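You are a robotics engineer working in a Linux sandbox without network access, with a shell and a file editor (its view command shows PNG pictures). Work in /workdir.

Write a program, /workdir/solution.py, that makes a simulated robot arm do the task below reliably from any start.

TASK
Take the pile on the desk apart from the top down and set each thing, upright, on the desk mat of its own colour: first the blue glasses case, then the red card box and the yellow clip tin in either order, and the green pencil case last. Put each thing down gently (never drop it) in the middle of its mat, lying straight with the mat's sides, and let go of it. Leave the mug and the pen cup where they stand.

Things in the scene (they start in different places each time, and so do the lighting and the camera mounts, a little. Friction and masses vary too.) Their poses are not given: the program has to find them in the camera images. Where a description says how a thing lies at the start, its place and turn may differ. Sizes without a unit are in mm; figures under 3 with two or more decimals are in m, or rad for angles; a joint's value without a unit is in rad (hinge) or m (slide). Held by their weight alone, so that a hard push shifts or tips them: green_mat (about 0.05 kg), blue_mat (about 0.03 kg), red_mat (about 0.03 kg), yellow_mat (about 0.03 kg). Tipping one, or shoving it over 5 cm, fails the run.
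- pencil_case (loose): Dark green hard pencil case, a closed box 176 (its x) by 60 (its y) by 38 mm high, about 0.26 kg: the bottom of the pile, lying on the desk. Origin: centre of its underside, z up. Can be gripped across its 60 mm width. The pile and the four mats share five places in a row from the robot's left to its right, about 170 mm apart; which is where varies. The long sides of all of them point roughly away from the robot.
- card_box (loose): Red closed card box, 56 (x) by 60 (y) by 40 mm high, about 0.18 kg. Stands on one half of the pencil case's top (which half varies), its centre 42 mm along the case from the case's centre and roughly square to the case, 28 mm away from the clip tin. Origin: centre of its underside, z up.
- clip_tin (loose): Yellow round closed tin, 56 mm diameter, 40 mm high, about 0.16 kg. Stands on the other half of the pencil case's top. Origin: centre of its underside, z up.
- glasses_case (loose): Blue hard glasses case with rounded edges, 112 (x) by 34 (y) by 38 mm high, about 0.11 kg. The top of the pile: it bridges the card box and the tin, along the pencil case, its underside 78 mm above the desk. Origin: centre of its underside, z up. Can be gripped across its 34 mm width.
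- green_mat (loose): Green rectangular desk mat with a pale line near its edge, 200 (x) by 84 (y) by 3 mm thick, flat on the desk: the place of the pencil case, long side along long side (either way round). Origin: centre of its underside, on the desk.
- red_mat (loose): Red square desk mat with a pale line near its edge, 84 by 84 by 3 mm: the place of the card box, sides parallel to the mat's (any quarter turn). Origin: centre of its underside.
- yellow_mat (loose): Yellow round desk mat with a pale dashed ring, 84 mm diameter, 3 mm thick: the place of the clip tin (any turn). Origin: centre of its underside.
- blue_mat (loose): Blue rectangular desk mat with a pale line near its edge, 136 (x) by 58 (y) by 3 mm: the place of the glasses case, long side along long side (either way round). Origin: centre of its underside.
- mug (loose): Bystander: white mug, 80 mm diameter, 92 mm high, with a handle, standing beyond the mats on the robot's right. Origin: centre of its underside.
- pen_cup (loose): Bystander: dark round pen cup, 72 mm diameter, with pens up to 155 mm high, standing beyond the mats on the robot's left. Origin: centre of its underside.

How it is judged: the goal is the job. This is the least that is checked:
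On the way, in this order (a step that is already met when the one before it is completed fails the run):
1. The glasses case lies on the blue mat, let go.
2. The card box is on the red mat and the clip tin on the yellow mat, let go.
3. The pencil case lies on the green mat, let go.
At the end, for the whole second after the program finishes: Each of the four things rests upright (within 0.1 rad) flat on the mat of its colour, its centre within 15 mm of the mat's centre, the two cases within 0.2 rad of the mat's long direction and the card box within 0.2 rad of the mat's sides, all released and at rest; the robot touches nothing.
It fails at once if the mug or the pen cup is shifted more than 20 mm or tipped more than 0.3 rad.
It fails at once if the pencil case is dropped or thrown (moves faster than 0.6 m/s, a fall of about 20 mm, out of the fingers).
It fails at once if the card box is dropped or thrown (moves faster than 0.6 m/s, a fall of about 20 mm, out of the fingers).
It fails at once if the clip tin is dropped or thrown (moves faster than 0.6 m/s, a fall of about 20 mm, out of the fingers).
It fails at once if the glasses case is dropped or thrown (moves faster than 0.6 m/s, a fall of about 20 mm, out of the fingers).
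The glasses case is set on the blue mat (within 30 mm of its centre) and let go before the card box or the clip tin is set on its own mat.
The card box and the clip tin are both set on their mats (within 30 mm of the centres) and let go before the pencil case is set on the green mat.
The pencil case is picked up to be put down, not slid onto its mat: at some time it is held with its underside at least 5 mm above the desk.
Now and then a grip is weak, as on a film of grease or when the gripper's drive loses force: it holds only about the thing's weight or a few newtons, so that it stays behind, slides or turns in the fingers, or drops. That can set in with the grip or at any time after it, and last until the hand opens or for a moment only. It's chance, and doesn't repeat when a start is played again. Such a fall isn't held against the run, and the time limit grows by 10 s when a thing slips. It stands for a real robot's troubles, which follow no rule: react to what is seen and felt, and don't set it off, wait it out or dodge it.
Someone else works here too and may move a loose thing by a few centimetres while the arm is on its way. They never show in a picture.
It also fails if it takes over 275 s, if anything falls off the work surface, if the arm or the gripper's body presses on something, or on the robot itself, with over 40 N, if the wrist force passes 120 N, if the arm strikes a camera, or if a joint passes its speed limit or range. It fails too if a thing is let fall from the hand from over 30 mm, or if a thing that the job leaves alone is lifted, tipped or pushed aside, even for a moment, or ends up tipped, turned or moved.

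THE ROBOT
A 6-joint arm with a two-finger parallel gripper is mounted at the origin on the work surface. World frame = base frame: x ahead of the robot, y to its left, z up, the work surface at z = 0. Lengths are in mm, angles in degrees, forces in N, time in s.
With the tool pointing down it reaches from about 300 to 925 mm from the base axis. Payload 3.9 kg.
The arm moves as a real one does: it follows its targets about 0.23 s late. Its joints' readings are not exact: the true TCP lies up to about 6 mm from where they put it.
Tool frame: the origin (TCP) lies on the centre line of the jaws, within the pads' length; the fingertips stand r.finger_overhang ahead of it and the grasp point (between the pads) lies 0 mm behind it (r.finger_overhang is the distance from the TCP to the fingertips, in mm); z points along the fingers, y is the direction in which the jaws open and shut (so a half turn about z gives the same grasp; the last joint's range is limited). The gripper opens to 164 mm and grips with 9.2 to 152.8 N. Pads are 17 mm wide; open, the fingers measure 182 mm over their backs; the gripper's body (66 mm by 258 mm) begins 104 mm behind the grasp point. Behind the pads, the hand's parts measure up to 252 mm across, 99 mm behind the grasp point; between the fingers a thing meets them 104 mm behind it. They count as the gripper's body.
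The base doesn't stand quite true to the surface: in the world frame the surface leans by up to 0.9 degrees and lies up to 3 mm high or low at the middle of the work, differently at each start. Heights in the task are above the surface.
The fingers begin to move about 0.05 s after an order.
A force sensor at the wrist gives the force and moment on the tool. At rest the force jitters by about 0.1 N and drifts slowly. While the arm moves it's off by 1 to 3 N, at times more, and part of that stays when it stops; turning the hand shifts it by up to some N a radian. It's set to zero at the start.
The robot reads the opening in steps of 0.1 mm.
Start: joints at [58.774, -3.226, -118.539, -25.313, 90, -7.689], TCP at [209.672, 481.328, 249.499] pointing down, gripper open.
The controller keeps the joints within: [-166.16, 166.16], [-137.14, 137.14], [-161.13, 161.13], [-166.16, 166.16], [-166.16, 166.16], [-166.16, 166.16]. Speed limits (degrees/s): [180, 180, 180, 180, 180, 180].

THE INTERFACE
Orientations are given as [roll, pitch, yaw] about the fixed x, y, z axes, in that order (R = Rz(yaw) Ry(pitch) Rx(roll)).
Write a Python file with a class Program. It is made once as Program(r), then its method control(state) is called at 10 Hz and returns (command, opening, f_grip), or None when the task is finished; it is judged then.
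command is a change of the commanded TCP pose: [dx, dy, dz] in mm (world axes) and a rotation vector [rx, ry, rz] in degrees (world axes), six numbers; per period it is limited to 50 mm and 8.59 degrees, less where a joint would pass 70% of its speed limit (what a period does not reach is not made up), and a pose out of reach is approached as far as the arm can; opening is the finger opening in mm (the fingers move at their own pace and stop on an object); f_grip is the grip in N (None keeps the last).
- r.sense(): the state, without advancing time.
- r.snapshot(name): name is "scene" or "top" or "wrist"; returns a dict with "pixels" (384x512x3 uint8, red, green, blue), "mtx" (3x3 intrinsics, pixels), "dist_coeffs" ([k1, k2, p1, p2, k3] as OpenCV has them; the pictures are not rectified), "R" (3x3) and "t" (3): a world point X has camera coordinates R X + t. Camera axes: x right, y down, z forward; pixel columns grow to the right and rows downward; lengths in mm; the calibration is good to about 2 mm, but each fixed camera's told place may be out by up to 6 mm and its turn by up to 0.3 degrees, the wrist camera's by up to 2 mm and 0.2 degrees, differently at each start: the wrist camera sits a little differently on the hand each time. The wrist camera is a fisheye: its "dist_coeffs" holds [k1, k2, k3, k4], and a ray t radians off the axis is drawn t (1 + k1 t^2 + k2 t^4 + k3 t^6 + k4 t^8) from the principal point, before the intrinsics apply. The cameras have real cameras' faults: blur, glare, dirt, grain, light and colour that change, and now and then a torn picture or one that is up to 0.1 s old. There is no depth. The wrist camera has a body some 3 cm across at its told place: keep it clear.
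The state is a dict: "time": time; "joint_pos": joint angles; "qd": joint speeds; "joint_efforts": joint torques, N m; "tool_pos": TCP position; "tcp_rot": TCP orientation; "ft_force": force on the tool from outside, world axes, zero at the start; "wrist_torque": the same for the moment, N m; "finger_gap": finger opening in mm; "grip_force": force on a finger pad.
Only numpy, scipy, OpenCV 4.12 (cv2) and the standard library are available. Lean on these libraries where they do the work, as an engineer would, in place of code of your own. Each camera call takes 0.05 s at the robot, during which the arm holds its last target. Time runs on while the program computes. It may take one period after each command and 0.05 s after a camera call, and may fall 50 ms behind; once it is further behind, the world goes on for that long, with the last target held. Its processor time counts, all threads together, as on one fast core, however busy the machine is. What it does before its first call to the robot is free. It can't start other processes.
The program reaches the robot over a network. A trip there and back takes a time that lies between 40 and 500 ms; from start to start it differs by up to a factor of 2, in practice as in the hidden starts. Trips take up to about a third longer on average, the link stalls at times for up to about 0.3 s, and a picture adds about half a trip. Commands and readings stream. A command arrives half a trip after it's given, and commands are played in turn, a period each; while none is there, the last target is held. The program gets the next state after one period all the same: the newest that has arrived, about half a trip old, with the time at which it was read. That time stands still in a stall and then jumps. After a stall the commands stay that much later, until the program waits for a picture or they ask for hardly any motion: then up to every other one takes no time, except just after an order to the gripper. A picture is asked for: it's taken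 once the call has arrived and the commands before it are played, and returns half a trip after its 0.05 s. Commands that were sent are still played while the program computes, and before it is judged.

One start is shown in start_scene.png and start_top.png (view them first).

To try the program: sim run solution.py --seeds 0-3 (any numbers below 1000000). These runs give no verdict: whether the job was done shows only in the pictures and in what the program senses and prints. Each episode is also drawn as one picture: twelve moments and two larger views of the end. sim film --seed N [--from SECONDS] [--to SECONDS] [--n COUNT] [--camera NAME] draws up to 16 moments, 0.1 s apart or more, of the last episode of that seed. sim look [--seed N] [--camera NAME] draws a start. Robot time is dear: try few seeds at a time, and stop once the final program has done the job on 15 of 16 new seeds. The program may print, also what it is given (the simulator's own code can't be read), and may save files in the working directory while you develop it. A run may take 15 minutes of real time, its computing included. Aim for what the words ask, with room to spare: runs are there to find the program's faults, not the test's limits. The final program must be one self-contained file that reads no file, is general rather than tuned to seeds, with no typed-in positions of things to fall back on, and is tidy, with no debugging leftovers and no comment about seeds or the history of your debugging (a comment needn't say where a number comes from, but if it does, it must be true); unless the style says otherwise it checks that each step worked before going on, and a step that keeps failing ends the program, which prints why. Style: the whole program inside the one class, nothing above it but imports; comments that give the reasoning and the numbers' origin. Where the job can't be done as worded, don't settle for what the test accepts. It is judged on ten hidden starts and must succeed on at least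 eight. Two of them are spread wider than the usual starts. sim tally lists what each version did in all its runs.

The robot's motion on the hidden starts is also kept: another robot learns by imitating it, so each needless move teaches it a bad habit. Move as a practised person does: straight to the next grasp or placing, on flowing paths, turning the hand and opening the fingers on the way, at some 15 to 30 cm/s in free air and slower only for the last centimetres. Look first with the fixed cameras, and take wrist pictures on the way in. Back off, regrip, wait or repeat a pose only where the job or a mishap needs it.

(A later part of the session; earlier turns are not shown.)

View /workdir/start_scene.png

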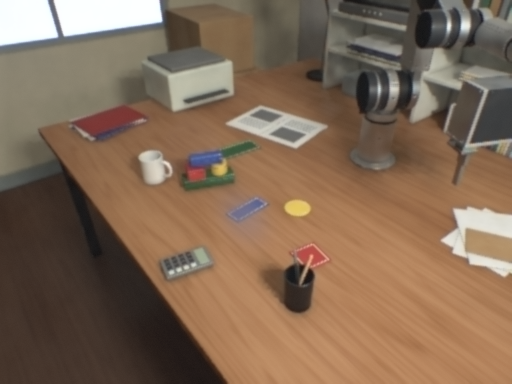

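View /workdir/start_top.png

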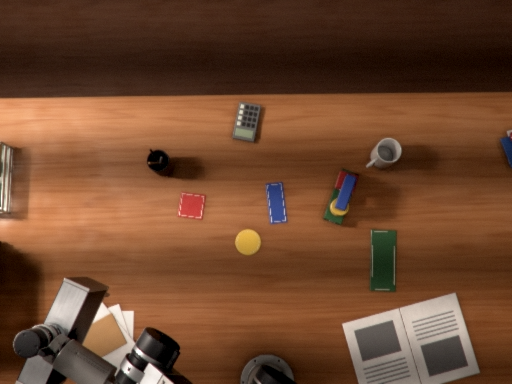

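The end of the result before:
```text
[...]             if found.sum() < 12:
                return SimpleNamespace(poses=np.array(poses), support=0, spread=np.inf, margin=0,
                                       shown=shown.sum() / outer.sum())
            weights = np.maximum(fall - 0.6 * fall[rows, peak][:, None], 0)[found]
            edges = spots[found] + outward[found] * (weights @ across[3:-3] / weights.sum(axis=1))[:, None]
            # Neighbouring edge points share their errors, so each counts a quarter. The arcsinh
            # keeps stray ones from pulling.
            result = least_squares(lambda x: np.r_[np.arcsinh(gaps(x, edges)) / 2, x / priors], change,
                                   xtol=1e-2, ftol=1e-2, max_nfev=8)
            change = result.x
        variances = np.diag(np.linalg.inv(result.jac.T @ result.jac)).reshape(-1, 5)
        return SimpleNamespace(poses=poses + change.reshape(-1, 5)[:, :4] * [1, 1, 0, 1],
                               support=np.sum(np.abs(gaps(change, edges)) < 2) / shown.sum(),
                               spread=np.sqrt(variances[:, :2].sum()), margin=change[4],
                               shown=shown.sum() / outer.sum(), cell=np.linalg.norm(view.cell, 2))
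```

```bash
cd /workdir && wc solution.py && sed -n 1,380p solution.py
```

```bash
cd /workdir && sed -n 380,740p solution.py
```

```bash
cd /workdir && sed -n '740,$p' solution.py; cat ed.py; sim tally
```

```text
 1087  7297 58897 solution.py
from itertools import product
from types import SimpleNamespace

import cv2
import numpy as np
from scipy.ndimage import map_coordinates
from scipy.optimize import least_squares
from scipy.spatial.transform import Rotation


class Program:
    """Takes the pile apart from the top down and sets each thing on the mat of its colour.

    The fixed cameras give the layout. On the way in to each grasp and each placing, one wrist
    picture gives the target relative to the hand, which removes the errors of the fixed cameras
    and of the arm and catches what somebody has moved. Things are set down by touch.

    Units are mm, degrees, N and s. An item's pose is (x, y, centre height above the desk, yaw).
    A hand pose is (x, y, z, yaw, pitch), pitch being a lean about the jaws' axis.
    """

    class Failure(Exception):
        """A step that can't be made to work."""

    # name: colour, size, round, edge radius. Sizes are the task's; the edge radius and the pen
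    # cup's height are judged from pictures.
    SHAPES = {
        "glasses case": ("blue", (112, 34, 38), False, 6),
        "card box": ("red", (56, 60, 40), False, 0),
        "clip tin": ("yellow", (56, 56, 40), True, 0),
        "pencil case": ("green", (176, 60, 38), False, 0),
        "blue mat": ("blue", (136, 58, 3), False, 0),
        "red mat": ("red", (84, 84, 3), False, 0),
        "yellow mat": ("yellow", (84, 84, 3), True, 0),
        "green mat": ("green", (200, 84, 3), False, 0),
        "mug": ("white", (80, 80, 92), True, 0),
        "pen cup": ("dark", (72, 72, 95), True, 0),
    }
    # The order of the job, each thing with the turn after which it lies the same on its mat.
    # The tin may lie any way, so its figure is only the planner's step.
    ORDER = {"glasses case": 180, "card box": 90, "clip tin": 15, "pencil case": 180}

    CAMERA = (71, -21, -221)  # the wrist camera in the tool frame, as its calibration has it

    PERIOD = 0.1
    UP = np.array([0, 0, 1.0, 0, 0])
    FREE_SPEED = 260
    NEAR_SPEED = 130
    JOINT_SPEED = 80  # the controller cuts commands short from 126 degrees/s
    # The answer to a touch comes about 0.7 s late and the arm is about 10 N/mm stiff (both
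    # measured), so touching down at 4 mm/s presses with some 30 N at most.
    TOUCH_SPEED = 4
    # Empty jaws that shut over a fallen thing must be stopped before they press on it with 120 N.
    SINK_SPEED = 16
    TOUCH_FORCE = 5   # above the 1 to 3 N by which the sensor is off in motion
    BUMP_FORCE = 18
    GRIP = 22         # over eight times the weight of the heaviest thing
    # The TCP grips this far above a thing's centre: the thing hangs stably, the pads lie on it
    # in full, and the fingertips stay 16 mm above what it stands on.
    GRIP_RISE = 8
    TRIES = 5

    def __init__(self, r):
        cv2.setNumThreads(1)  # the time of all threads counts, so more of them gain nothing
        self.r = r
        self.items = {name: self.make_item(name, *shape) for name, shape in self.SHAPES.items()}
        self.things = [self.items[name] for name in self.ORDER]
        self.mats = [self.items[thing.colour + " mat"] for thing in self.things]
        self.bystanders = [self.items["mug"], self.items["pen cup"]]
        for thing, mat in zip(self.things, self.mats):
            thing.partner, mat.partner = mat, thing
        # The desk as the arm's readings have it: height at the middle of the work and two slopes.
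        # The spreads follow from the task's 3 mm, 0.9 degrees and the arm's own error.
        self.desk = np.zeros(3)
        self.desk_cov = np.diag([3.5, 0.01, 0.01]) ** 2
        self.top_ties = []    # (place, arm's frame less the top camera's)
        self.scene_ties = []  # (place, top camera's frame less the scene camera's)
        self.state = self.hand = self.stride = self.target = self.opening = None
        self.grip = self.GRIP
        self.hold = None     # how the thing in the hand is held
        self.unchecked = []  # what has been set down and not looked at since
        self.script = self.run()

    def control(self, state):
        self.state = state
        try:
            return next(self.script, None)
        except self.Failure as why:
            print(f"Giving up: {why}.")
            return None

    # ---------------------------------------------------------------- the job

    def run(self):
        self.hand = np.r_[self.state["tool_pos"], self.state["tcp_rot"][2], 0]
        self.target = self.hand[:3], self.orientation(self.hand)
        self.opening = self.state["finger_gap"]
        self.survey()
        while True:
            thing = next((thing for thing in self.things if not thing.placed), None)
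            if thing is not None:
                yield from self.transfer(thing)
                continue
            yield from self.follow([(self.hand + 100 * self.UP, 1.3 * self.NEAR_SPEED)])
            if self.check((yield from self.look()), [thing for thing in self.things if not thing.cleared]):
                print("Done.", "; ".join(f"{thing.name}: {thing.result}" for thing in self.things))
                return

    def transfer(self, thing):
        """One try at bringing a thing to its mat. After a mishap the caller comes back to it."""
        fell = thing.lost
        if fell:
            yield from self.seek(thing)
        if np.linalg.norm(thing.pose[:2] - thing.partner.pose[:2]) < 40:
            found = yield from self.revisit(thing, fell)
        else:
            found = fell or (yield from self.approach(thing))
        if found:
            hold = self.choose_grasp(thing)
            if (yield from self.reach_around(hold)):
                yield from self.deliver(hold)

    def approach(self, thing):
        """Goes up to a thing and looks at it; the same picture checks the placing before it."""
        hold = self.choose_grasp(thing)
        yield from self.travel(self.viewpoint(hold.grasp, thing, hold.opening), 50, hold.opening)
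        shot = yield from self.look()
        if not self.check(shot, self.unchecked):
            return False
        return self.locate(shot, thing) or self.mishap(thing, "isn't where it was", lost=True)

    def revisit(self, thing, fell):
        """Takes a close look at a thing that is on its mat but in doubt. True if it needs moving.

        From straight above it hardly shows against the mat, so the look is a slanting one.
        """
        hold = self.choose_grasp(thing)
        side = np.sign((self.hand - hold.grasp)[:3] @ self.yawed(hold.grasp[3])[:, 1]) or 1
        aside = hold.grasp + np.r_[self.yawed(hold.grasp[3]) @ [-130, 130 * side, 0], 0, 0]
        aside[:2] *= max(1, 370 / np.linalg.norm(aside[:2]))
        yield from self.travel(self.viewpoint(aside, thing, hold.opening), 50, hold.opening)
        seen = self.inspect((yield from self.look()), thing) or self.inspect(self.snapshot("scene"), thing)
        if seen:
            thing.pose, thing.partner.pose = seen.poses
            thing.result = seen.words
        # What has fallen is picked up in any case: only the jaws can tell that it is still upright.
        thing.placed = thing.cleared = not fell and (not seen or (seen.offset < 9 and seen.turn < 7))
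        return not thing.placed

    def reach_around(self, hold):
        """Brings the open jaws down around the thing. False if they meet something."""
        self.opening = hold.opening
        rest = self.state["ft_force"][2]
        legs = self.route(hold.grasp + 40 * self.UP, 0, 1.3 * self.NEAR_SPEED)
        legs.append((hold.grasp, self.NEAR_SPEED))

        def bumped():
            return self.state["ft_force"][2] - rest > self.BUMP_FORCE

        if not (yield from self.follow(legs, bumped)):
            yield from self.pause(1)  # the arm lags its targets more than the fingers do
        if bumped():
            yield from self.flinch()
            return self.mishap(hold.thing, "wasn't reached: the fingers met something")
        return True

    def clasp(self, hold):
        """Shuts the jaws, anew if their grip is weak. True if they hold the thing."""
        thing = hold.thing
        self.grip = self.GRIP + abs(hold.slide)  # 1 N more for each mm off centre, against turning
        while True:
            self.opening, opened, stalled = 0, False, 0
            for _ in range(30):  # shutting, the link and a stall take less than 3 s together
                last = self.state
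                yield from self.pause(1)
                gap = self.state["finger_gap"]
                opened = opened or gap > hold.width + 10  # readings are late: they may show the last grip
                if opened and gap < hold.width + 8:
                    stalled += self.state["time"] > last["time"] and abs(gap - last["finger_gap"]) < 0.5
                    if not self.weak() or stalled == 2:
                        break
            on_side = abs(gap - thing.size[2]) < 1
            if on_side or abs(gap - hold.width) > 8:
                yield from self.release(max(gap + 15, hold.opening))
                what = "lies on its side" if on_side else f"isn't in the jaws (gap {gap:.0f} mm)"
                return self.mishap(thing, what, lost=True)
            if not self.weak():
                self.hold, thing.surveyed, thing.cleared = hold, None, False
                thing.result = "set down by touch, not seen since"
                return True
            self.mishap(thing, "is gripped too weakly")
            yield from self.release(hold.width + 18)

    def deliver(self, hold):
        """Picks the thing up, looks at its mat on the way in and sets it down there."""
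        thing, mat = hold.thing, hold.thing.partner

        def trouble():  # up to 20 mm the pads are still on the thing, and the lift can be taken back
            return self.empty() or (self.weak() and self.hand[2] < hold.grasp[2] + 20
                                    and np.linalg.norm(self.hand[:2] - hold.grasp[:2]) < 2)

        while True:
            if not (yield from self.clasp(hold)):
                return
            goal = self.choose_placing(hold, self.hand[3]).goal
            # The first 50 mm go straight up, so that a thing that stays behind isn't dragged along.
            legs = self.route(self.viewpoint(goal, mat, hold.width), 50, self.FREE_SPEED)
            if not (yield from self.follow(legs, trouble)):
                break
            if self.empty():
                self.slipped()
                yield from self.brake()
                return
            self.mishap(thing, "is being let go by a weakening grip")
            yield from self.follow([(hold.grasp, self.NEAR_SPEED)])
            yield from self.release(hold.width + 18)
        shot = yield from self.look()
        if not self.empty() and not self.locate(shot, mat):
            print(f"The {mat.name} doesn't show now; going by where it was last seen.")
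        placing = self.choose_placing(hold, self.hand[3])
        if self.empty():
            self.slipped()
        elif placing.room > 3:
            thing.placed = yield from self.set_down(placing.goal, mat.size[2])
            self.unchecked = [thing] if thing.placed else []
        else:
            self.mishap(thing, "is put back, as this grip leaves the hand no room at its mat")
            yield from self.set_down(hold.grasp, thing.pose[2] - thing.size[2] / 2)

    def set_down(self, goal, level):
        """Lowers the held thing until it touches what lies `level` above the desk, and lets go.

        False if it slips out on the way down.
        """
        hold = self.hold
        # Only the desk's slope between the grasp and here makes the height of the touch unsure.
        row = self.desk_row(goal) - self.desk_row(hold.grasp)
        spread = np.sqrt(row @ self.desk_cov @ row + 1.5 ** 2)
        rest = self.state["ft_force"][2]

        def height():
            return self.state["tool_pos"][2] - goal[2]

        def stop():
            limit = self.TOUCH_FORCE if height() < 20 else self.BUMP_FORCE
            return self.empty() or self.state["ft_force"][2] - rest > limit

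        # Below 22 mm a slipping thing stays between the pads. In a weak grip they slide down it
        # with hardly any force; the creep is long enough for the fingertips to find the desk then.
        legs = self.route(goal + 26 * self.UP, 0, self.NEAR_SPEED)
        legs += [(goal + min(1 + 1.3 * spread, 12) * self.UP, self.SINK_SPEED),
                 (goal - 35 * self.UP, self.TOUCH_SPEED)]
        if not (yield from self.follow(legs, stop)):
            raise self.Failure(f"no touch is felt under the {hold.thing.name}")
        if self.empty():
            self.slipped()
            yield from self.flinch()
            return False
        error = height()
        if abs(error) < 3 * spread:  # any more, and the thing has slid in the fingers
            self.learn_desk(row, error + row @ self.desk, 1.5)
        # The pressure is taken off first, or the arm would spring as the jaws open.
        yield self.step(goal + (error - 0.2) * self.UP)
        yield from self.pause(1)
        hold.thing.pose = self.held_pose(self.hand)
        hold.thing.pose[2] = level + hold.thing.size[2] / 2
        yield from self.release(hold.width + 18)
        return True

    def release(self, opening):
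        self.opening, self.hold = opening, None
        yield from self.pause(2)

    def weak(self):
        return self.state["grip_force"] < 0.6 * self.grip

    def empty(self):
        """Whether the jaws have shut on nothing where they held a thing."""
        return self.hold is not None and self.state["finger_gap"] < self.hold.width - 8

    def slipped(self):
        """Notes that the held thing is gone; it lies about where the hand last had it."""
        hold = self.hold
        hold.thing.pose[[0, 1, 3]] = self.held_pose(hold.last)[[0, 1, 3]]
        self.hold, self.opening = None, hold.opening
        self.mishap(hold.thing, "slipped out of the fingers", lost=True)

    def mishap(self, thing, what, lost=False):
        print(f"{self.state['time']:.1f} s: the {thing.name} {what}.")
        thing.lost, thing.placed = lost, False
        thing.mishaps += 1
        if thing.mishaps >= self.TRIES:
            raise self.Failure(f"{self.TRIES} tries at the {thing.name} have failed")
        return False

    def check(self, wrist, things):
        """Checks that things lie on their mats: in the wrist picture or else from the scene camera.

        Where neither shows a thing, the grip and the touch have to vouch for it.
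        """
        scene, self.unchecked = None, []
        for thing in things:
            seen = self.inspect(wrist, thing)
            # Glare can eat away part of an outline, so a fault in a patchy one needs a second view.
            suspect = seen is not None and seen.astray and seen.support < 0.85
            if seen is None or suspect:
                scene = scene or self.snapshot("scene")
                seen = self.inspect(scene, thing)
                if seen and not self.top_ties and seen.offset < 20:
                    # While glare blinds the wrist camera, a thing the hand has set down is a tie.
                    self.tie(thing.pose[:2].copy(), thing.pose[:2] - seen.poses[0, :2])
            if seen is None:
                continue
            thing.result = seen.words
            if seen.astray or (suspect and seen.offset > 11):
                self.mishap(thing, "seems to lie " + thing.result)
        return all(thing.placed for thing in things)

    def inspect(self, shot, thing):
        """How a thing lies on its mat, from the outline of the two; None if that isn't clear."""
        mat = thing.partner
        pair, margin = [thing, mat], mat.margins.get(shot["camera"], 0)
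        seen = self.fit(shot, pair, [thing.pose, mat.pose], margin=margin)
        if seen.shown < 0.45:
            return None
        if seen.support < 0.9:
            # The mat may have moved, or the thing, or both. A thing can hide against its mat, so it
            # is taken to be where the hand left it unless the outline is clearly better otherwise.
            moved_thing, moved_mat = (self.sight(shot, item, 45, 0)[1] for item in pair)
            carried = thing.pose + (moved_mat - mat.pose)
            for poses in ([thing.pose, moved_mat], [moved_thing, mat.pose], [carried, moved_mat]):
                other = self.fit(shot, pair, poses, margin=margin)
                if other.support > seen.support + 0.08 and other.shown > 0.45:
                    seen = other
        wrist = shot["camera"] == "wrist"
        if seen.support < (0.72 if wrist else 0.6):
            return None
        apart = seen.poses[0] - seen.poses[1]
        seen.offset = np.linalg.norm(apart[:2])
        seen.turn = 0 if thing.round else abs(self.wrap(apart[3], self.ORDER[thing.name]))
        # The job allows 15 mm and 11.5 degrees. The view's own doubt grows with its cells' size, and
        # the scene camera smears colours over more of them.
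        doubt = seen.cell * (1.5 if wrist else 2.3)
        seen.astray = seen.offset > 9 + doubt or seen.turn > 8 + doubt
        seen.words = f"{seen.offset:.0f} mm and {seen.turn:.0f} degrees off the middle of its mat"
        return seen

    def seek(self, thing):
        """Finds a lost thing from a little higher up; failing that, with the hand out of the way."""
        for back, height, reach in ((70, 190, 150), (190, 280, 400)):
            radius = np.linalg.norm(thing.pose[:2])
            place = thing.pose[:2] * max(radius - back, 340) / radius
            yield from self.travel(np.r_[place, height, np.clip(self.hand[3], -30, 30), 0], 30, self.opening)
            wrist = yield from self.look()
            for camera in ("wrist", "top", "scene"):
                shot = wrist if camera == "wrist" else self.snapshot(camera)
                if self.find_anew(shot, thing, reach):
                    thing.lost = False
                    return
        raise self.Failure(f"the {thing.name} can't be found")

    def find_anew(self, shot, thing, reach):
        """Finds a thing at any yaw and height. True if it shows clearly."""
        guess = thing.pose.copy()
        self.settle(thing)
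        for reach, swing in ((reach, 90), (50, 14)):
            thing.pose = self.sight(shot, thing, reach, swing)[1]
            self.settle(thing)
        if shot["camera"] == "wrist":
            # It may have just missed an edge or just caught one. The levels of the desk and of the
            # pile are some 40 mm apart, a tenth of the range, which the outline's size tells.
            eye, found = -shot["R"].T @ shot["t"], thing.pose
            heights = [found[2], *(np.array([0, 38, 78]) + thing.size[2] / 2)]
            poses = [np.r_[eye + (found[:3] - eye) * (eye[2] - z) / (eye[2] - found[2]), found[3]]
                     for z in heights]
            supports = np.array([self.fit(shot, [thing], [pose], margin=0).support for pose in poses])
            thing.pose = poses[np.argmax(supports + [0.2, 0, 0, 0])]
        if self.measure(shot, thing, 15, 7):
            return True
        thing.pose = guess
```

```text
        thing.pose = guess
        return False

    def settle(self, thing):
        """Gives a thing the height of what it rests on: under its centre, or under both its ends."""
        spots = self.in_world(np.outer([0, -0.38, 0.38], [thing.size[0], 0, 0]), thing.pose)
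        levels = np.zeros(3)
        for other in self.things + self.mats:
            if other is not thing:
                local = (spots - other.pose[:3]) @ self.yawed(other.pose[3])
                over = np.all(np.abs(local[:, :2]) < other.size[:2] / 2, axis=1)
                levels = np.maximum(levels, over * (other.pose[2] + other.size[2] / 2))
        thing.pose[2] = max(levels[0], levels[1:].min()) + thing.size[2] / 2

    # ---------------------------------------------------------------- planning

    def choose_grasp(self, thing):
        """The plainest grip that leaves the hand room both here and at the mat.

        The hand's body is 258 mm wide and lower than the pens, so beside the pen cup it has to
        turn, lean away or take a case nearer one end (`slide`).
        """
        step = self.ORDER[thing.name]
        if thing.round:
            thing.pose[3] = self.hand[3]
        slides = [slide for slide in range(-45, 46, 15) if abs(slide) < thing.size[0] / 2 - 20]
        options = sorted(
            (abs(yaw - self.hand[3]) / 60 + abs(pitch) / 20 + abs(slide) / 20 + (slide / 40) ** 2,
             yaw, pitch, slide)
            for yaw, pitch, slide in product(self.yaws(thing.pose[3], step),
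                                             (0, -15, -28, 15, 28, 40), slides))
        best = None
        for cost, yaw, pitch, slide in options:
            if best is not None and cost >= best.cost:
                break
            turn = yaw - thing.pose[3]
            width = thing.size[1 if abs(self.wrap(turn, 180)) < 45 else 0]
            hold = SimpleNamespace(thing=thing, turn=turn, pitch=pitch, slide=slide, width=width)
            hold.grasp = hold.last = self.hand_at(hold, thing.pose, yaw)
            # Wide jaws forgive a wrong position; they are narrowed only to fit between things.
            crowding, hold.opening = min(
                (extra + self.crowding(hold.grasp, width + margin, thing)[0], width + margin)
                for margin, extra in ((56, 0), (36, 0.5), (22, 1.5)))
            hold.cost = cost + crowding
            if best is None or hold.cost < best.cost:
                hold.cost += self.choose_placing(hold, yaw).cost
                if best is None or hold.cost < best.cost:
                    best = hold
        return best

    def choose_placing(self, hold, yaw_now):
        """The hand pose that lays the thing on its mat with the least turning and crowding."""
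        thing, mat = hold.thing, hold.thing.partner
        centre = np.r_[mat.pose[:2], mat.size[2] + thing.size[2] / 2]
        aligned = yaw_now if thing.round else mat.pose[3] + hold.turn
        best = None
        for yaw in sorted(self.yaws(aligned, self.ORDER[thing.name]), key=lambda yaw: abs(yaw - yaw_now)):
            cost = abs(yaw - yaw_now) / 60
            if best is not None and cost >= best.cost:
                break
            goal = self.hand_at(hold, centre, yaw)
            crowding, room = self.crowding(goal, hold.width + 18, thing)
            if best is None or cost + crowding < best.cost:
                best = SimpleNamespace(goal=goal, cost=cost + crowding, room=room)
        return best

    def yaws(self, yaw, step):
        """The yaws yaw + k * step that don't turn the hand back to front."""
        return [yaw for yaw in self.wrap(yaw + np.arange(0, 360, step), 360) if abs(yaw) < 115]

    def hand_at(self, hold, centre, yaw):
        offset = self.yawed(yaw) @ [hold.slide, 0, self.GRIP_RISE + self.desk_height(centre)]
        return np.r_[centre[:3] + offset, yaw, hold.pitch]

    def held_pose(self, hand):
        offset = self.yawed(hand[3]) @ [self.hold.slide, 0, self.GRIP_RISE + self.desk_height(hand)]
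        return np.r_[hand[:3] - offset, hand[3] - self.hold.turn]

    def viewpoint(self, goal, item, opening):
        """The pose on the way in to `goal` from which the wrist camera sees `item` well.

        The hand's body hides all that is behind the jaws and a held thing hides more, so it lies
        a little back from the goal, or beside it. Near ones are preferred: what is moved after
        the picture goes unseen.
        """
        low, sides = (65, (0, -45, 45, -80, 80)) if self.hold else (80, (0,))
        shifts = np.array(list(product((-10, -30, -55, -80, -110), sides, low + np.array([0, 25, 60, 110]))))
        poses = goal + np.c_[shifts @ self.yawed(goal[3]).T, np.zeros((len(shifts), 2))]
        turned = self.orientation(goal).as_matrix()
        eyes = poses[:, :3] + turned @ self.CAMERA
        rays = self.in_world(item.rim, item.pose) - eyes[:, None]
        # The body's edge shows 19 degrees off the tool's axis; 15 leaves room for a moved item.
        local = rays @ turned
        shown = -local[..., 0] < np.tan(np.radians(15)) * local[..., 2]
        if self.hold:
            held = self.held_pose(goal)
            for side in (-0.5, 0.5):  # where the rays pass the held thing's underside and top
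                level = held[:3] + [0, 0, side * self.hold.thing.size[2]] - goal[:3] - turned @ self.CAMERA
                crossing = (rays * level[2] / rays[..., 2:] - level) @ self.yawed(held[3])
                shown &= np.any(np.abs(crossing[..., :2]) > self.hold.thing.size[:2] / 2 + 4, axis=2)
        seen = shown.mean(axis=1)
        room = self.distances(poses, opening, np.vstack(self.obstacles()), self.hold).min(axis=1)
        left = np.linalg.norm(shifts, axis=1)
        costs = (np.linalg.norm(poses[:, :3] - self.hand[:3], axis=1) / 2 + left + 3 * np.maximum(left - 112, 0)
                 + 200 * (1 - seen) + 400 * np.maximum(0.55 - seen, 0)
                 + 30 * np.maximum(20 - room, 0) + 100 * np.maximum(-self.leeway(poses), 0))
        return poses[np.argmin(costs)]

    def route(self, goal, rise, speed):
        """The shortest clear way to `goal` as legs (pose, speed).

        It goes `rise` straight up and then straight on, or else higher, or in a bow towards a
        radius of 380 mm, which leads away from the bystanders and from the arm's inner limit.
        """
        opening = self.hold.width if self.hold else self.opening
        groups = self.obstacles()
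        points, starts = np.vstack(groups), np.cumsum([0] + [len(group) for group in groups[:-1]])

        def room(poses):
            distances = self.distances(poses, opening, points, self.hold).min(axis=0)
            return np.minimum.reduceat(distances, starts)

        start = self.hand + rise * self.UP
        wanted = np.minimum(room([start, goal]), 22) - 2  # the ends are as tight as they are
        least = min(self.leeway([start, goal]).min(), 0) - 0.5
        ways = []
        for level, bow in product([-np.inf, *range(80, 300, 20)], (0, 50, 110)):
            first, last = (pose + max(level - pose[2], 0) * self.UP for pose in (start, goal))
            middle = (first + last) / 2
            radius = np.linalg.norm(middle[:2])
            middle[:2] *= max(radius - bow, min(radius + bow, 380)) / radius
            way = np.array([start, first, middle, last, goal])
            if level == -np.inf or level > min(start[2], goal[2]):
                ways.append((np.linalg.norm(np.diff(way[:, :3], axis=0), axis=1).sum() + bow / 3, way))
        best, best_slack = None, -np.inf
        for _, way in sorted(ways, key=lambda entry: entry[0]):
            poses = [np.linspace(a, b, 2 + int(np.abs(b - a).max() / 18)) for a, b in zip(way, way[1:])]
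            poses = np.vstack(poses)
            slack = min((room(poses) - wanted).min(), 3 * (self.leeway(poses).min() - least))
            if slack > best_slack:
                best, best_slack = way, slack
            if slack >= 0:
                break
        return list(zip(best, (self.NEAR_SPEED, self.NEAR_SPEED, speed, speed, self.NEAR_SPEED)))

    def crowding(self, pose, opening, skip):
        """A cost for the hand's nearness to things and the arm's to its limits, and the least room.

        The bystanders get 30 mm, which as a rule still does if a mat is moved towards them.
        """
        groups = self.obstacles(skip)
        far, near = (self.distances([pose], opening, np.vstack(part), None).min()
                     for part in (groups[:2], groups[2:]))
        strain = max(-self.leeway([pose])[0], 0)
        cost = max(30 - far, 0) / 5 + max(12 - far, 0) + max(12 - near, 0) / 3 + max(5 - near, 0)
        return cost + 3 * strain, min(far, near)

    def obstacles(self, skip=None):
        """Points on the bystanders (the first two groups) and on the things that aren't held."""
        skip = self.hold.thing if self.hold else skip
        return [self.in_world(item.shell, item.pose) + [0, 0, self.desk_height(item.pose)]
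                for item in self.bystanders + self.things if item is not skip]

    def joints(self, poses):
        """The joint angles at hand poses, in the start's posture, and the height of joint 4.

        The lengths are fitted to the robot's own joint and TCP readings. Joints 2 to 4 are parallel.
        """
        shoulder, upper, lower, wrist, offset, tool = 273.5, 423.0, 355.6, 222.65, 70.2, 294.3
        poses = np.asarray(poses)
        x, y, z = np.moveaxis(self.orientation(poses).as_matrix(), 2, 0)
        centre = poses[:, :3] - tool * z
        radius = np.maximum(np.hypot(centre[:, 0], centre[:, 1]), offset)
        q1 = np.arctan2(centre[:, 1], centre[:, 0]) - np.arcsin(offset / radius)
        across = np.c_[-np.sin(q1), np.cos(q1), 0 * q1]
        link = np.cross(z, across)
        link /= np.linalg.norm(link, axis=1, keepdims=True)
        ahead = np.cross(across, [0, 0, 1])
        fourth = centre - wrist * link
        out, up = np.sum(fourth * ahead, axis=1), fourth[:, 2] - shoulder
        q3 = -np.arccos(np.clip((out ** 2 + up ** 2 - upper ** 2 - lower ** 2) / (2 * upper * lower), -1, 1))
        q2 = np.arctan2(out, up) + np.arctan2(lower * np.sin(q3), upper + lower * np.cos(q3))
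        q4 = np.arctan2(np.sum(link * ahead, axis=1), link[:, 2]) - q2 + q3
        q5 = np.arccos(-np.sum(z * across, axis=1))
        q6 = -np.arctan2(np.sum(link * y, axis=1), np.sum(link * x, axis=1))
        return np.degrees(np.c_[q1, q2, q3, q4, q5, q6]), fourth[:, 2]

    def leeway(self, poses):
        """Degrees to spare at each pose; below 0 the arm is too near a limit or stretched out.

        Joint 4 sinks as the hand leans back. Its housing stays above the pile (3 mm a degree).
        """
        angles, height = self.joints(poses)
        spare = np.array([160, 130, 157, 145, 150, 155]) - np.abs(angles)
        radius = np.linalg.norm(np.asarray(poses)[:, :2], axis=1)
        return np.c_[spare, -18 - angles[:, 2], (height - 165) / 3, (radius - 310) / 3].min(axis=1)

    def hand_boxes(self, opening):
        """Centres and half sizes in the tool frame: two fingers, the body, the wrist camera."""
        tip, side = self.r.finger_overhang, opening / 2 + 5
        return np.array([[(0, side, (tip - 99) / 2), (10, 5, (tip + 99) / 2)],
                         [(0, -side, (tip - 99) / 2), (10, 5, (tip + 99) / 2)],
                         [(0, 0, -180), (33, 129, 81)],
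                         [self.CAMERA, (20, 20, 20)]])

    def distances(self, poses, opening, points, hold):
        """Signed distance of each point from the hand, with what it holds, at each pose."""
        poses = np.asarray(poses)
        offsets = points - poses[:, None, :3]

        def from_box(local, half):
            x, y, z = np.moveaxis(np.abs(local) - half, 2, 0)
            outside = np.sqrt(sum(np.maximum(v, 0) ** 2 for v in (x, y, z)))
            return outside + np.minimum(np.maximum(np.maximum(x, y), z), 0)

        local = offsets @ self.orientation(poses).as_matrix()
        result = [from_box(local - centre, half) for centre, half in self.hand_boxes(opening)]
        if hold is not None:
            local = offsets @ Rotation.from_euler("z", poses[:, 3:4], degrees=True).as_matrix()
            local = (local + [hold.slide, 0, self.GRIP_RISE]) @ self.yawed(-hold.turn)
            result.append(from_box(local, hold.thing.size / 2))
        return np.min(result, axis=0)

    # ---------------------------------------------------------------- motion

    def travel(self, goal, rise, opening):
        """Moves the empty hand through free air and sets the jaws on the way, where there is room."""
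        path = self.path(self.route(goal, rise if self.hand[2] < 150 else 0, self.FREE_SPEED))
        room = self.distances(path, opening, np.vstack(self.obstacles()), None).min(axis=1)
        # The arm follows three periods later than the fingers do.
        switch = min(max(np.flatnonzero(room < 12), default=0) + 3, len(path) - 1)
        for index, pose in enumerate(path):
            self.opening = opening if index >= switch else self.opening
            yield self.step(pose)

    def follow(self, legs, stop=lambda: False):
        """Plays legs (pose, speed) as one move. True if `stop` cut it short."""
        for pose in self.path(legs):
            yield self.step(pose)
            if stop():
                return True
        return False

    def path(self, legs):
        """A pose for each period. A Hann window of 0.6 s rounds the legs' corners and ends."""
        poses = np.array([self.hand] + [pose for pose, _ in legs])
        knots = [0]
        for start, (end, speed) in zip(poses, legs):
            swing = 8 * np.abs(np.diff(self.joints(np.linspace(start, end, 9))[0], axis=0)).max()
            length = np.linalg.norm(end[:3] - start[:3])
            knots.append(knots[-1] + max(length / speed, swing / self.JOINT_SPEED, 1e-6))
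        window = np.hanning(7)[1:-1]
        times = np.arange(2 - len(window), knots[-1] / self.PERIOD + len(window)) * self.PERIOD
        return np.transpose([np.convolve(np.interp(times, knots, axis), window / window.sum(), "valid")
                             for axis in poses.T])

    def brake(self):
        for _ in range(3):
            yield self.step(self.hand + 0.5 * self.stride)

    def flinch(self):
        """Takes the target, which has run on ahead of the arm, back up out of a contact."""
        yield self.step(self.hand + np.clip(self.state["tool_pos"][2] + 5 - self.hand[2], 0, 45) * self.UP)

    def pause(self, periods):
        for _ in range(periods):
            yield self.step(self.hand)

    def step(self, pose):
        """The command that takes the target to `pose`."""
        if self.hold is not None and not self.empty():
            self.hold.last = np.r_[self.state["tool_pos"], self.hand[3:]]
        (place, turn), self.target = self.target, (pose[:3], self.orientation(pose))
        self.stride, self.hand = pose - self.hand, np.array(pose)
        command = np.r_[pose[:3] - place, (self.target[1] * turn.inv()).as_rotvec(degrees=True)]
        return command, float(self.opening), float(self.grip)

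    # ---------------------------------------------------------------- geometry

    @staticmethod
    def make_item(name, colour, size, round_, edge):
        """An item with the corners of its hull (for pictures) and a shell of points (for room)."""
        half = np.array(size) / 2
        angles = np.radians(np.arange(0, 360, 15))
        circle = np.c_[np.cos(angles), np.sin(angles)]
        if round_:
            hull = np.vstack([np.c_[circle, np.full(len(circle), side)] for side in (-1, 1)]) * half
            rim = circle * half[:2]
        else:
            bevels = np.vstack([np.eye(3), (1 - np.eye(3)) / np.sqrt(2)])
            hull = np.unique([np.multiply(signs, half - edge + edge * bevel)
                              for signs in product((-1, 1), repeat=3) for bevel in bevels], axis=0)
            corners = np.array([[1, 1], [-1, 1], [-1, -1], [1, -1], [1, 1]]) * half[:2]
            rim = np.vstack([np.linspace(a, b, int(np.linalg.norm(b - a) / 10), endpoint=False)
                             for a, b in zip(corners, corners[1:])])
        # The pens stand up to 155 mm high and lean out as far as the rim.
        top = 155 - half[2] if name == "pen cup" else half[2]
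        levels = np.arange(top, -half[2], -30) if name in ("mug", "pen cup") else [top]
        shell = [np.c_[rim, np.full(len(rim), z)] for z in levels]
        shell.append(np.c_[rim[::2] / 2, np.full(len(rim[::2]), top)])
        if name == "mug":  # the handle, along the mug's x, as judged from pictures
            shell.append([(x, y, z) for x in (52, 62, 72) for y in (-6, 6) for z in (-20, 5, 30)])
        return SimpleNamespace(name=name, colour=colour, size=2 * half, round=round_, hull=hull,
                               rim=shell[0], shell=np.vstack(shell), pose=None, surveyed=None, partner=None,
                               margins={}, placed=False, cleared=False, lost=False, mishaps=0, result=None)

    @staticmethod
    def wrap(angle, period):
        return (angle + period / 2) % period - period / 2

    @staticmethod
    def yawed(yaw):
        c, s = np.cos(np.radians(yaw)), np.sin(np.radians(yaw))
        return np.array([[c, -s, 0], [s, c, 0], [0, 0, 1]])

    @staticmethod
    def orientation(hand):
        angles = np.asarray(hand)[..., 3:]
        return Rotation.from_euler("ZYX", np.insert(angles, 2, 180, axis=-1), degrees=True)

    def in_world(self, points, pose):
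        return points @ self.yawed(pose[3]).T + pose[:3]

    @staticmethod
    def desk_row(place):
        return np.array([1, place[0] - 530, place[1]])  # the work's middle is about 530 ahead

    def desk_height(self, place):
        return self.desk_row(place) @ self.desk

    def learn_desk(self, row, value, spread):
        """Kalman update of the desk's plane with a measurement of row @ desk."""
        gain = self.desk_cov @ row / (row @ self.desk_cov @ row + spread ** 2)
        self.desk = self.desk + gain * (value - row @ self.desk)
        self.desk_cov = self.desk_cov - np.outer(gain, row @ self.desk_cov)

    # ---------------------------------------------------------------- looking

    def look(self):
        """A wrist picture. It may be 0.1 s old, so the lagging arm first gets time to arrive."""
        yield from self.pause(2)
        return self.snapshot("wrist")

    def snapshot(self, camera):
        shot = dict(self.r.snapshot(camera), camera=camera)
        self.state = self.r.sense()
        # The controller doesn't make up what it cuts off a command, so at rest the books are checked.
        still = np.abs(self.state["qd"]).max() < 3
        if still and np.linalg.norm(self.state["tool_pos"] - self.target[0]) > 4:
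            self.target = self.state["tool_pos"], Rotation.from_euler("xyz", self.state["tcp_rot"], degrees=True)
        return shot

    def survey(self):
        """Finds everything from the top and ties the scene camera's frame to the top one's."""
        for _ in range(3):
            if self.read_layout(self.snapshot("top")):
                break
        else:
            raise self.Failure("the top camera doesn't show the pile and the four mats")
        scene = self.snapshot("scene")
        ties = []
```

```text
        ties = []
        for item in [self.things[0]] + self.mats:
            match = self.match(scene, item, 45, 0)
            if match.good:
                ties.append((item.pose[:2].copy(), item.pose[:2] - match.pose[:2]))
                item.margins["scene"] = match.margin
        self.scene_ties = ties
        for item, side in zip(self.bystanders, (-1, 1)):
            if item.score < 0.45:  # washed out from the top, where a clear view scores 0.5 to 0.8
                from_top, item.pose = item.pose, np.r_[700, 330 * side, item.pose[2:]]
                score, pose = self.sight(scene, item, 200, 0)
                agreed = np.linalg.norm(pose - from_top) < 25
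                item.pose = from_top if agreed or score < item.score else pose
        for item in self.items.values():
            item.surveyed = item.pose[:2].copy()

    def read_layout(self, shot):
        """Searches the whole work area in a top picture. False if something isn't clear in it."""
        view = self.plan_view(shot, np.array([530, 0, 3]), (360, 640), 1.35)
        maps = {item.colour: None for item in self.items.values()}
        maps = {colour: np.clip(self.colour_map(view, colour), 0, 1) for colour in maps}
        taken = np.zeros_like(view.valid)
        grow = np.ones((3, 3), np.uint8)

        def find(name, level, place=(530, 0), reach=740, yaw=0, swing=0, hidden=False):
            item = self.items[name]
            item.pose = np.r_[place, level + item.size[2] / 2, yaw]
            valid = view.valid & ~hidden if np.ndim(hidden) else view.valid
            item.score, item.pose = self.search(view, maps[item.colour] * ~taken, valid, item, reach, swing)
            return cv2.dilate(self.silhouette(view, self.in_world(item.hull, item.pose)), grow) > 0

        # These three mats are far larger than the patches of their colours in the pile. Once
        # they are struck out, the pile is the one place where all four colours meet.
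        for name in ("green mat", "red mat", "yellow mat"):
            taken |= find(name, 0, swing=45)
        meet = np.prod([cv2.GaussianBlur(maps[thing.colour] * ~taken, (0, 0), 40 / view.scale)
                        for thing in self.things], axis=0)
        pile = view.origin + view.cell @ cv2.minMaxLoc(meet)[3]
        cover = find("glasses case", 78, pile, 65, swing=90)
        glasses, box, tin, pencil = self.things
        pile, yaw = glasses.pose[:2], glasses.pose[3]
        cover |= find("card box", 38, pile, 70, yaw, 14, cover)
        cover |= find("pencil case", 0, pile, 25, yaw, 14, cover)
        # Little of the tin shows, but it stands 84 mm from the box along the pencil case.
        along = self.yawed(pencil.pose[3])[:, 0]
        along *= np.sign(along @ (pencil.pose + glasses.pose - 2 * box.pose)[:3])
        tin.pose = box.pose + np.r_[84 * along, 0]
        taken |= cover
        taken |= find("blue mat", 0, swing=45)
        find("pen cup", 0, (700, 330), 300)
        find("mug", 0, (700, -330), 300)
        self.find_handle(view, maps["white"])
        for item in [glasses] + self.mats:
            match = self.fit(shot, [item], [item.pose])
            if match.support > 0.5:
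                item.pose = match.poses[0]
        return all(item.score > 0.25 for item in [glasses] + self.mats)

    def find_handle(self, view, white):
        """Turns the mug's pose to where white shows outside its body."""
        mug = self.items["mug"]
        white = white * (1 - self.silhouette(view, self.in_world(mug.hull, mug.pose)))
        handle = np.array([(x, 0, z) for x in (52, 60, 68) for z in (-10, 10, 25)])

        def whiteness(yaw):
            spots = self.project(view, self.in_world(handle, np.r_[mug.pose[:3], yaw]))
            return map_coordinates(white, spots.T[::-1], order=1).sum()

        mug.pose[3] = max(range(0, 360, 5), key=whiteness)

    def locate(self, wrist, item, reach=60):
        """Updates an item's pose from a wrist picture or, where glare blinds it, a fixed camera."""
        found = self.measure(wrist, item, reach)
        for mat in self.mats:  # more ties, until a second one can bear out the first
            near = np.linalg.norm(mat.pose[:2] - self.hand[:2]) < 300
            if len(self.top_ties) < 2 and near and mat is not item and mat.surveyed is not None:
                self.measure(wrist, mat, 30)
        return found or any(self.measure(self.snapshot(camera), item, reach) for camera in ("scene", "top"))

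    def measure(self, shot, item, reach, swing=14):
        """Takes over an item's pose from a picture, if it shows there clearly."""
        wrist, flat = shot["camera"] == "wrist", item.size[2] < 10
        match = self.match(shot, item, reach, swing if wrist or not flat else 0)
        if not match.good:
            return False
        if flat and not wrist and np.linalg.norm(match.pose[:2] - item.pose[:2]) < 4 + match.spread:
            return True  # it hasn't moved, and the first pictures, with no arm in them, were better
        surveyed, item.surveyed, item.pose = item.surveyed, None, match.pose
        item.margins[shot["camera"]] = match.margin
        # Only what the top camera saw in full makes a tie: the mats and the top of the pile.
        if wrist and surveyed is not None and (flat or item is self.things[0]):
            self.tie(surveyed, item.pose[:2] - surveyed)
        return True

    def tie(self, place, offset):
        """Learns the top camera's error at a place and corrects all that only it has seen."""
        self.top_ties.append((place, offset))
        for item in self.items.values():
            if item.surveyed is not None:
                item.pose[:2] = item.surveyed + self.blend(self.top_ties, item.surveyed, 8)

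    @staticmethod
    def blend(ties, place, tolerance):
        """The offset between two frames near `place`, from those ties that agree with each other.

        A tie to something that was moved in between stands apart and is left out.
        """
        if not ties:
            return np.zeros(2)
        places, offsets = (np.array(part) for part in zip(*ties))
        apart = np.linalg.norm(offsets[:, None] - offsets, axis=2)
        typical = np.argmin(np.minimum(apart, tolerance).sum(1) + np.linalg.norm(offsets, axis=1) / 10)
        weights = (apart[typical] < tolerance) / (np.sum((places - place[:2]) ** 2, axis=1) + 60 ** 2)
        return weights @ offsets / weights.sum()

    def match(self, shot, item, reach, swing=14):
        """Looks for an item within `reach` and `swing` of its known pose: coarsely, then finely.

        The wrist camera often burns an item out to white. That is a poorer mark than its colour:
        it serves only on the bare desk or for a round shape, and needs a fuller outline.
        """
        wrist = shot["camera"] == "wrist"
        marks = [(item.colour, 0.6)]
        if wrist and (item.round or item.pose[2] - item.size[2] / 2 < 1):
            marks.append(("white", 0.85))
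        for colour, needed in marks:
            score, pose = self.sight(shot, item, reach, swing, colour)
            match = self.fit(shot, [item], [pose], colour)
            match.pose = match.poses[0]
            if not wrist and np.linalg.norm(match.pose[:2] - item.pose[:2]) < 6:
                needed = 0.4  # it only has to confirm what is known
            match.good = score > 0.1 and match.support > needed and match.spread < (2 if wrist else 5)
            if match.good:
                break
        return match

    def sight(self, shot, item, reach, swing, colour=None):
        """The coarse search around an item's known pose: (score, pose)."""
        half = reach + item.size.max() / 2 + 35
        view = self.plan_view(shot, item.pose, (half, half), 2 if shot["camera"] == "wrist" else 1)
        likeness = np.clip(self.colour_map(view, colour or item.colour), 0, 1)
        return self.search(view, likeness, view.valid & ~self.hidden(view, [item]), item, reach, swing)

    def plan_view(self, shot, centre, half, pixels):
        """The picture as it falls on the level plane through `centre`, in cells `pixels` wide.

        This undoes the lens, so a solid's outline is the convex hull of its projected corners.
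        The cells are drawn out along a slanting line of sight, as the pixels are.
        """
        camera, rotation = shot["camera"], shot["R"]
        if camera == "wrist":
            shift = np.array([0, 0, -self.desk_height(centre)])
        else:
            shift = np.r_[self.blend(self.top_ties, centre, 8), 0]
            if camera == "scene":
                shift[:2] += self.blend(self.scene_ties, centre, 25)
        eye = shift - rotation.T @ shot["t"]
        ray = eye - centre[:3]
        distance = np.linalg.norm(ray)
        scale = pixels * distance / shot["mtx"][0, 0]
        cell = scale * (np.eye(2) + np.outer(ray[:2], ray[:2]) / (ray[2] * (distance + ray[2])))
        count = (2 * np.array(half) / scale).astype(int)
        origin = centre[:2] - cell @ count / 2
        to_camera = np.c_[rotation[:, :2] @ cell, rotation @ (np.r_[origin, centre[2]] - eye)]
        lens = cv2.fisheye if camera == "wrist" else cv2
        u, v = lens.initUndistortRectifyMap(
            shot["mtx"], np.asarray(shot["dist_coeffs"], float), np.eye(3), np.linalg.inv(to_camera),
            count.tolist(), cv2.CV_32FC1)
        # In wrist pictures the hand's body covers all below about row 215, and the sides are dark.
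        side, bottom = (30, 213) if camera == "wrist" else (1, 382)
        valid = (u > side) & (u < 511 - side) & (v > 1) & (v < bottom)
        rgb = cv2.remap(shot["pixels"], u, v, cv2.INTER_LINEAR).astype(np.float32)
        return SimpleNamespace(camera=camera, rgb=cv2.GaussianBlur(rgb, (0, 0), 0.7), valid=valid, eye=eye,
                               origin=origin, height=centre[2], scale=scale, cell=cell,
                               per_mm=np.linalg.inv(cell))

    @staticmethod
    def project(view, points):
        stretch = (view.eye[2] - view.height) / np.maximum(view.eye[2] - points[:, 2:], 10)
        return (view.eye[:2] + (points[:, :2] - view.eye[:2]) * stretch - view.origin) @ view.per_mm

    def outline(self, view, points):
        cells = self.project(view, points)
        return cells[cv2.convexHull(cells.astype(np.float32), returnPoints=False)[:, 0]]

    @staticmethod
    def fill(shape, polygon):
        corners = np.round(polygon * 16).astype(np.int32)
        return cv2.fillConvexPoly(np.zeros(shape, np.uint8), corners, 1, shift=4)

    def silhouette(self, view, points):
        return self.fill(view.valid.shape, self.outline(view, points))

    def hidden(self, view, items):
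        """The cells that say nothing about the items: what is in front of them or has their colour."""
        held, item = self.hold and self.hold.thing, items[0]
        hand = self.hand - self.desk_height(self.hand) * self.UP
        signs = np.array(list(product((-1, 1), repeat=3)))
        solids = [self.orientation(hand).apply(centre + signs * half) + hand[:3] for centre, half
                  in self.hand_boxes(self.state["finger_gap"])[:2 if view.camera == "wrist" else 3]]
        if held:
            solids.append(self.in_world(held.hull, self.held_pose(self.hand)))
        for other in self.items.values():
            if any(other is one for one in [held, *items]) or other.lost:
                continue
            higher = other.pose[2] - item.pose[2]
            nearer = (np.linalg.norm(other.pose[:2] - view.eye[:2])
                      < np.linalg.norm(item.pose[:2] - view.eye[:2]))
            if other is item.partner or higher > 10 or (higher > -10 and nearer and other.size[2] > 10):
                solids.append(self.in_world(other.hull, other.pose))
        mask = np.max([self.silhouette(view, solid) for solid in solids], axis=0)
        return cv2.dilate(mask, np.ones((3, 3), np.uint8)) > 0

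    @staticmethod
    def colour_map(view, colour):
        """How much each cell has the colour: below 0 on the desk, 1 and more where it is plain.

        The channels are divided by the brightness, to be rid of shadow and exposure. Red and
        yellow lie next to the wood's own orange and are measured against it. The ends of the
        ramps are chosen from pictures in many lights.
        """
        r, g, b = cv2.split(view.rgb)
        # Glare lays a white veil over all; it is taken off, judged by the weakest channel.
        floor = np.percentile(np.minimum(r, b)[view.valid][::5], 10) if view.valid.any() else 0
        bright = np.maximum(np.maximum(np.maximum(r, g), b) - np.clip(1.6 * (floor - 110), 0, 190), 30) + 20
        r, g, b = r / bright, g / bright, b / bright
        wood = view.valid & (r >= g) & (g > b)

        def on_wood(values):
            return np.median(values[wood][::5]) if wood.any() else values.mean()

        if colour == "blue":
            value, low, high = np.minimum(b - r, 2 * (b - g)), 0.02, 0.25
        elif colour == "green":
            value, low, high = np.minimum(g - r, g - b + 0.12), -0.03, 0.12
        elif colour == "red":
            value = r - 2 * g + b
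            value, low, high = np.minimum(value - on_wood(value), r - np.maximum(g, b)), 0.08, 0.3
        elif colour == "yellow":
            value = 2 * g - r - b  # green has this too, but no red
            value, low, high = np.minimum(value - on_wood(value), 0.4 + 2.2 * (r - g)), 0.04, 0.27
        elif colour == "dark":
            red = view.rgb[..., 0]  # a bluish flare lifts this channel least
            value, low, high = -red / (on_wood(red) + 1), -0.65, -0.35
        else:
            tint = np.maximum(np.maximum(r, g), b) - np.minimum(np.minimum(r, g), b)
            value = np.minimum(1 - tint / (on_wood(tint) + 0.01), bright / on_wood(bright) - 0.1)
            low, high = 0.25, 0.6
        return ((value - low) / (high - low)).astype(np.float32)

    def search(self, view, colour, valid, item, reach, swing):
        """The pose whose silhouette has the most colour inside and the least just around it."""
        band = max(2, round(9 / view.scale))
        grow = cv2.getStructuringElement(cv2.MORPH_ELLIPSE, (2 * band + 1, 2 * band + 1))
        # A cell's step moves the item a little less than a cell if it is above the view's plane.
        step = view.cell * (view.eye[2] - item.pose[2]) / (view.eye[2] - view.height)
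        cells = int(reach / view.scale)
        turns = [0] if item.round else 7 * np.arange(-(swing // 7), swing // 7 + 1)
        layers = [(colour * valid).astype(np.float32), valid.astype(np.float32)]
        best_score, best_pose = -np.inf, item.pose
        for turn in turns:
            pose = item.pose + [0, 0, 0, turn]
            polygon = self.outline(view, self.in_world(item.hull, pose))
            corner = np.floor(polygon.min(axis=0)).astype(int) - band - 1
            size = np.ceil(polygon.max(axis=0)).astype(int) + band + 2 - corner
            inside = self.fill(size[::-1], polygon - corner)
            low = np.maximum(corner - cells, 0)
            high = np.maximum(corner + size + cells, low + size)
            crops = [layer[low[1]:high[1], low[0]:high[0]] for layer in layers]
            if np.any(np.less(crops[0].shape[::-1], size)):
                continue
            means = []
            for part in (inside, cv2.dilate(inside, grow) - inside):
                kernel = part.astype(np.float32) / np.float32(part.sum())
                total, seen = (cv2.matchTemplate(crop, kernel, cv2.TM_CCORR) for crop in crops)
                means.append(total / np.maximum(seen, 0.2))  # a fifth of it must show to score fully
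            _, score, _, cell = cv2.minMaxLoc(means[0] - means[1])
            if score > best_score:
                best_score, best_pose = score, pose + np.r_[step @ (low + cell - corner), 0, 0]
        return best_score, best_pose

    def fit(self, shot, items, poses, colour=None, margin=None):
        """Fits the common outline of items of one colour to that colour's edges.

        Each has as unknowns x, y, height, yaw and a margin by which blur widens its outline. The
        result has the poses, the share of the visible outline that lies on an edge (`support`)
        and the uncertainty of the positions (`spread`).
        """
        wrist = shot["camera"] == "wrist"
        half = max(item.size.max() for item in items) / 2 + np.ptp(poses, axis=0)[:2].max() + 40
        view = self.plan_view(shot, poses[0], (half, half), 1 if wrist else 0.75)
        valid = (view.valid & ~self.hidden(view, items)).astype(np.uint8)
        colour = np.clip(self.colour_map(view, colour or items[0].colour), -0.7, 1.7)
        # Closing fills the pale line inside a mat's edge.
        colour = cv2.morphologyEx(colour, cv2.MORPH_CLOSE, np.ones((5, 5), np.uint8))
        noise = 0.6 if wrist else 0.8  # cells
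        known = margin is not None
        # The scene camera sees a mat too flatly to tell its yaw.
        fixed = [item.round or (view.camera == "scene" and item.size[2] < 10) for item in items]
        priors = np.ravel([(30, 30, 4 if wrist else 0.1, 0.1 if no_turn else 15, 0.25 if known else 2)
                           for no_turn in fixed])
        change = np.zeros(len(priors))

        def outlines(change):
            """Per item: corners, side lengths, outward normals and margin."""
            for item, pose, part in zip(items, poses, change.reshape(-1, 5)):
                polygon = self.outline(view, self.in_world(item.hull, pose + part[:4]))
                runs = np.roll(polygon, -1, axis=0) - polygon
                lengths = np.linalg.norm(runs, axis=1) + 1e-9
                yield polygon, lengths, runs[:, ::-1] * [1, -1] / lengths[:, None], part[4] + (margin if known else 0)

        def gaps(change, points):
            return np.min([(points @ normals.T - np.sum(polygon * normals, axis=1)).max(axis=1) - extra
                           for polygon, _, normals, extra in outlines(change)], axis=0) / noise

        for span in (4, 2.5):
            spots, outward = [], []
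            for polygon, lengths, normals, extra in outlines(change):
                ends = np.r_[0, np.cumsum(lengths)]
                along = np.arange(0.5, ends[-1], 1.5)
                outward.append(normals[np.searchsorted(ends, along, "right") - 1])
                spots.append(extra * outward[-1] + np.transpose(
                    [np.interp(along, ends, np.r_[axis, axis[0]]) for axis in polygon.T]))
            spots, outward = np.vstack(spots), np.vstack(outward)
            across = np.arange(-span - 1.5, span + 1.6, 0.5)
            probes = (spots[:, None] + across[:, None] * outward[:, None]).transpose(2, 0, 1)[::-1]
            shown = map_coordinates(valid, probes[:, :, 3:-3], order=0).all(axis=1)
            outer = gaps(change, spots) > -0.5
            shown &= outer
            profile = map_coordinates(colour, probes, order=1)
            fall = profile[:, :-6] - profile[:, 6:]  # over three cells, from inside to outside
            rows, peak = np.arange(len(fall)), fall.argmax(axis=1)
            found = shown & (fall[rows, peak] > 0.25) & (profile[rows, peak] > 0.2)
            if found.sum() < 12:
                return SimpleNamespace(poses=np.array(poses), support=0, spread=np.inf, margin=0,
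                                       shown=shown.sum() / outer.sum())
            weights = np.maximum(fall - 0.6 * fall[rows, peak][:, None], 0)[found]
            edges = spots[found] + outward[found] * (weights @ across[3:-3] / weights.sum(axis=1))[:, None]
            # Neighbouring edge points share their errors, so each counts a quarter. The arcsinh
            # keeps stray ones from pulling.
            result = least_squares(lambda x: np.r_[np.arcsinh(gaps(x, edges)) / 2, x / priors], change,
                                   xtol=1e-2, ftol=1e-2, max_nfev=8)
            change = result.x
        variances = np.diag(np.linalg.inv(result.jac.T @ result.jac)).reshape(-1, 5)
        return SimpleNamespace(poses=poses + change.reshape(-1, 5)[:, :4] * [1, 1, 0, 1],
                               support=np.sum(np.abs(gaps(change, edges)) < 2) / shown.sum(),
                               spread=np.sqrt(variances[:, :2].sum()), margin=change[4],
                               shown=shown.sum() / outer.sum(), cell=np.linalg.norm(view.cell, 2))
import re
def method(s,name,new):
    m=re.search(r'(    @staticmethod\n)?    def %s\(.*?(?=\n    (@staticmethod|def |# -----)|\Z)'%name,s,re.S)
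    assert m,name
    return s[:m.start()]+(new.strip('\n')+'\n' if new else '')+s[m.end()+(0 if new else 1):]
def rep(s,a,b):
    assert s.count(a)==1,(s.count(a),a)
    return s.replace(a,b)
version 1, probe.py: 2 runs, on seeds 0-1; peak wrist force 0 N, highest fall 0 mm
version 2, probe2.py: 3 runs, on seeds 0,2-3; peak wrist force 53 N, highest fall 0 mm
version 3, dev.py: 2 runs, on seeds 0-1; peak wrist force 41 N, highest fall 0 mm
version 4, dev.py: 4 runs, on seeds 1-4; peak wrist force 25 N, highest fall 14 mm
version 5, dev.py: 6 runs, on seeds 5-10; peak wrist force 40 N, highest fall 0 mm
version 6, dev.py: 2 runs, on seeds 11-12; peak wrist force 80 N, highest fall 65 mm
version 7, dev.py: 2 runs, on seeds 13-14; peak wrist force 22 N, highest fall 0 mm
The program as it stands hasn't run.
```

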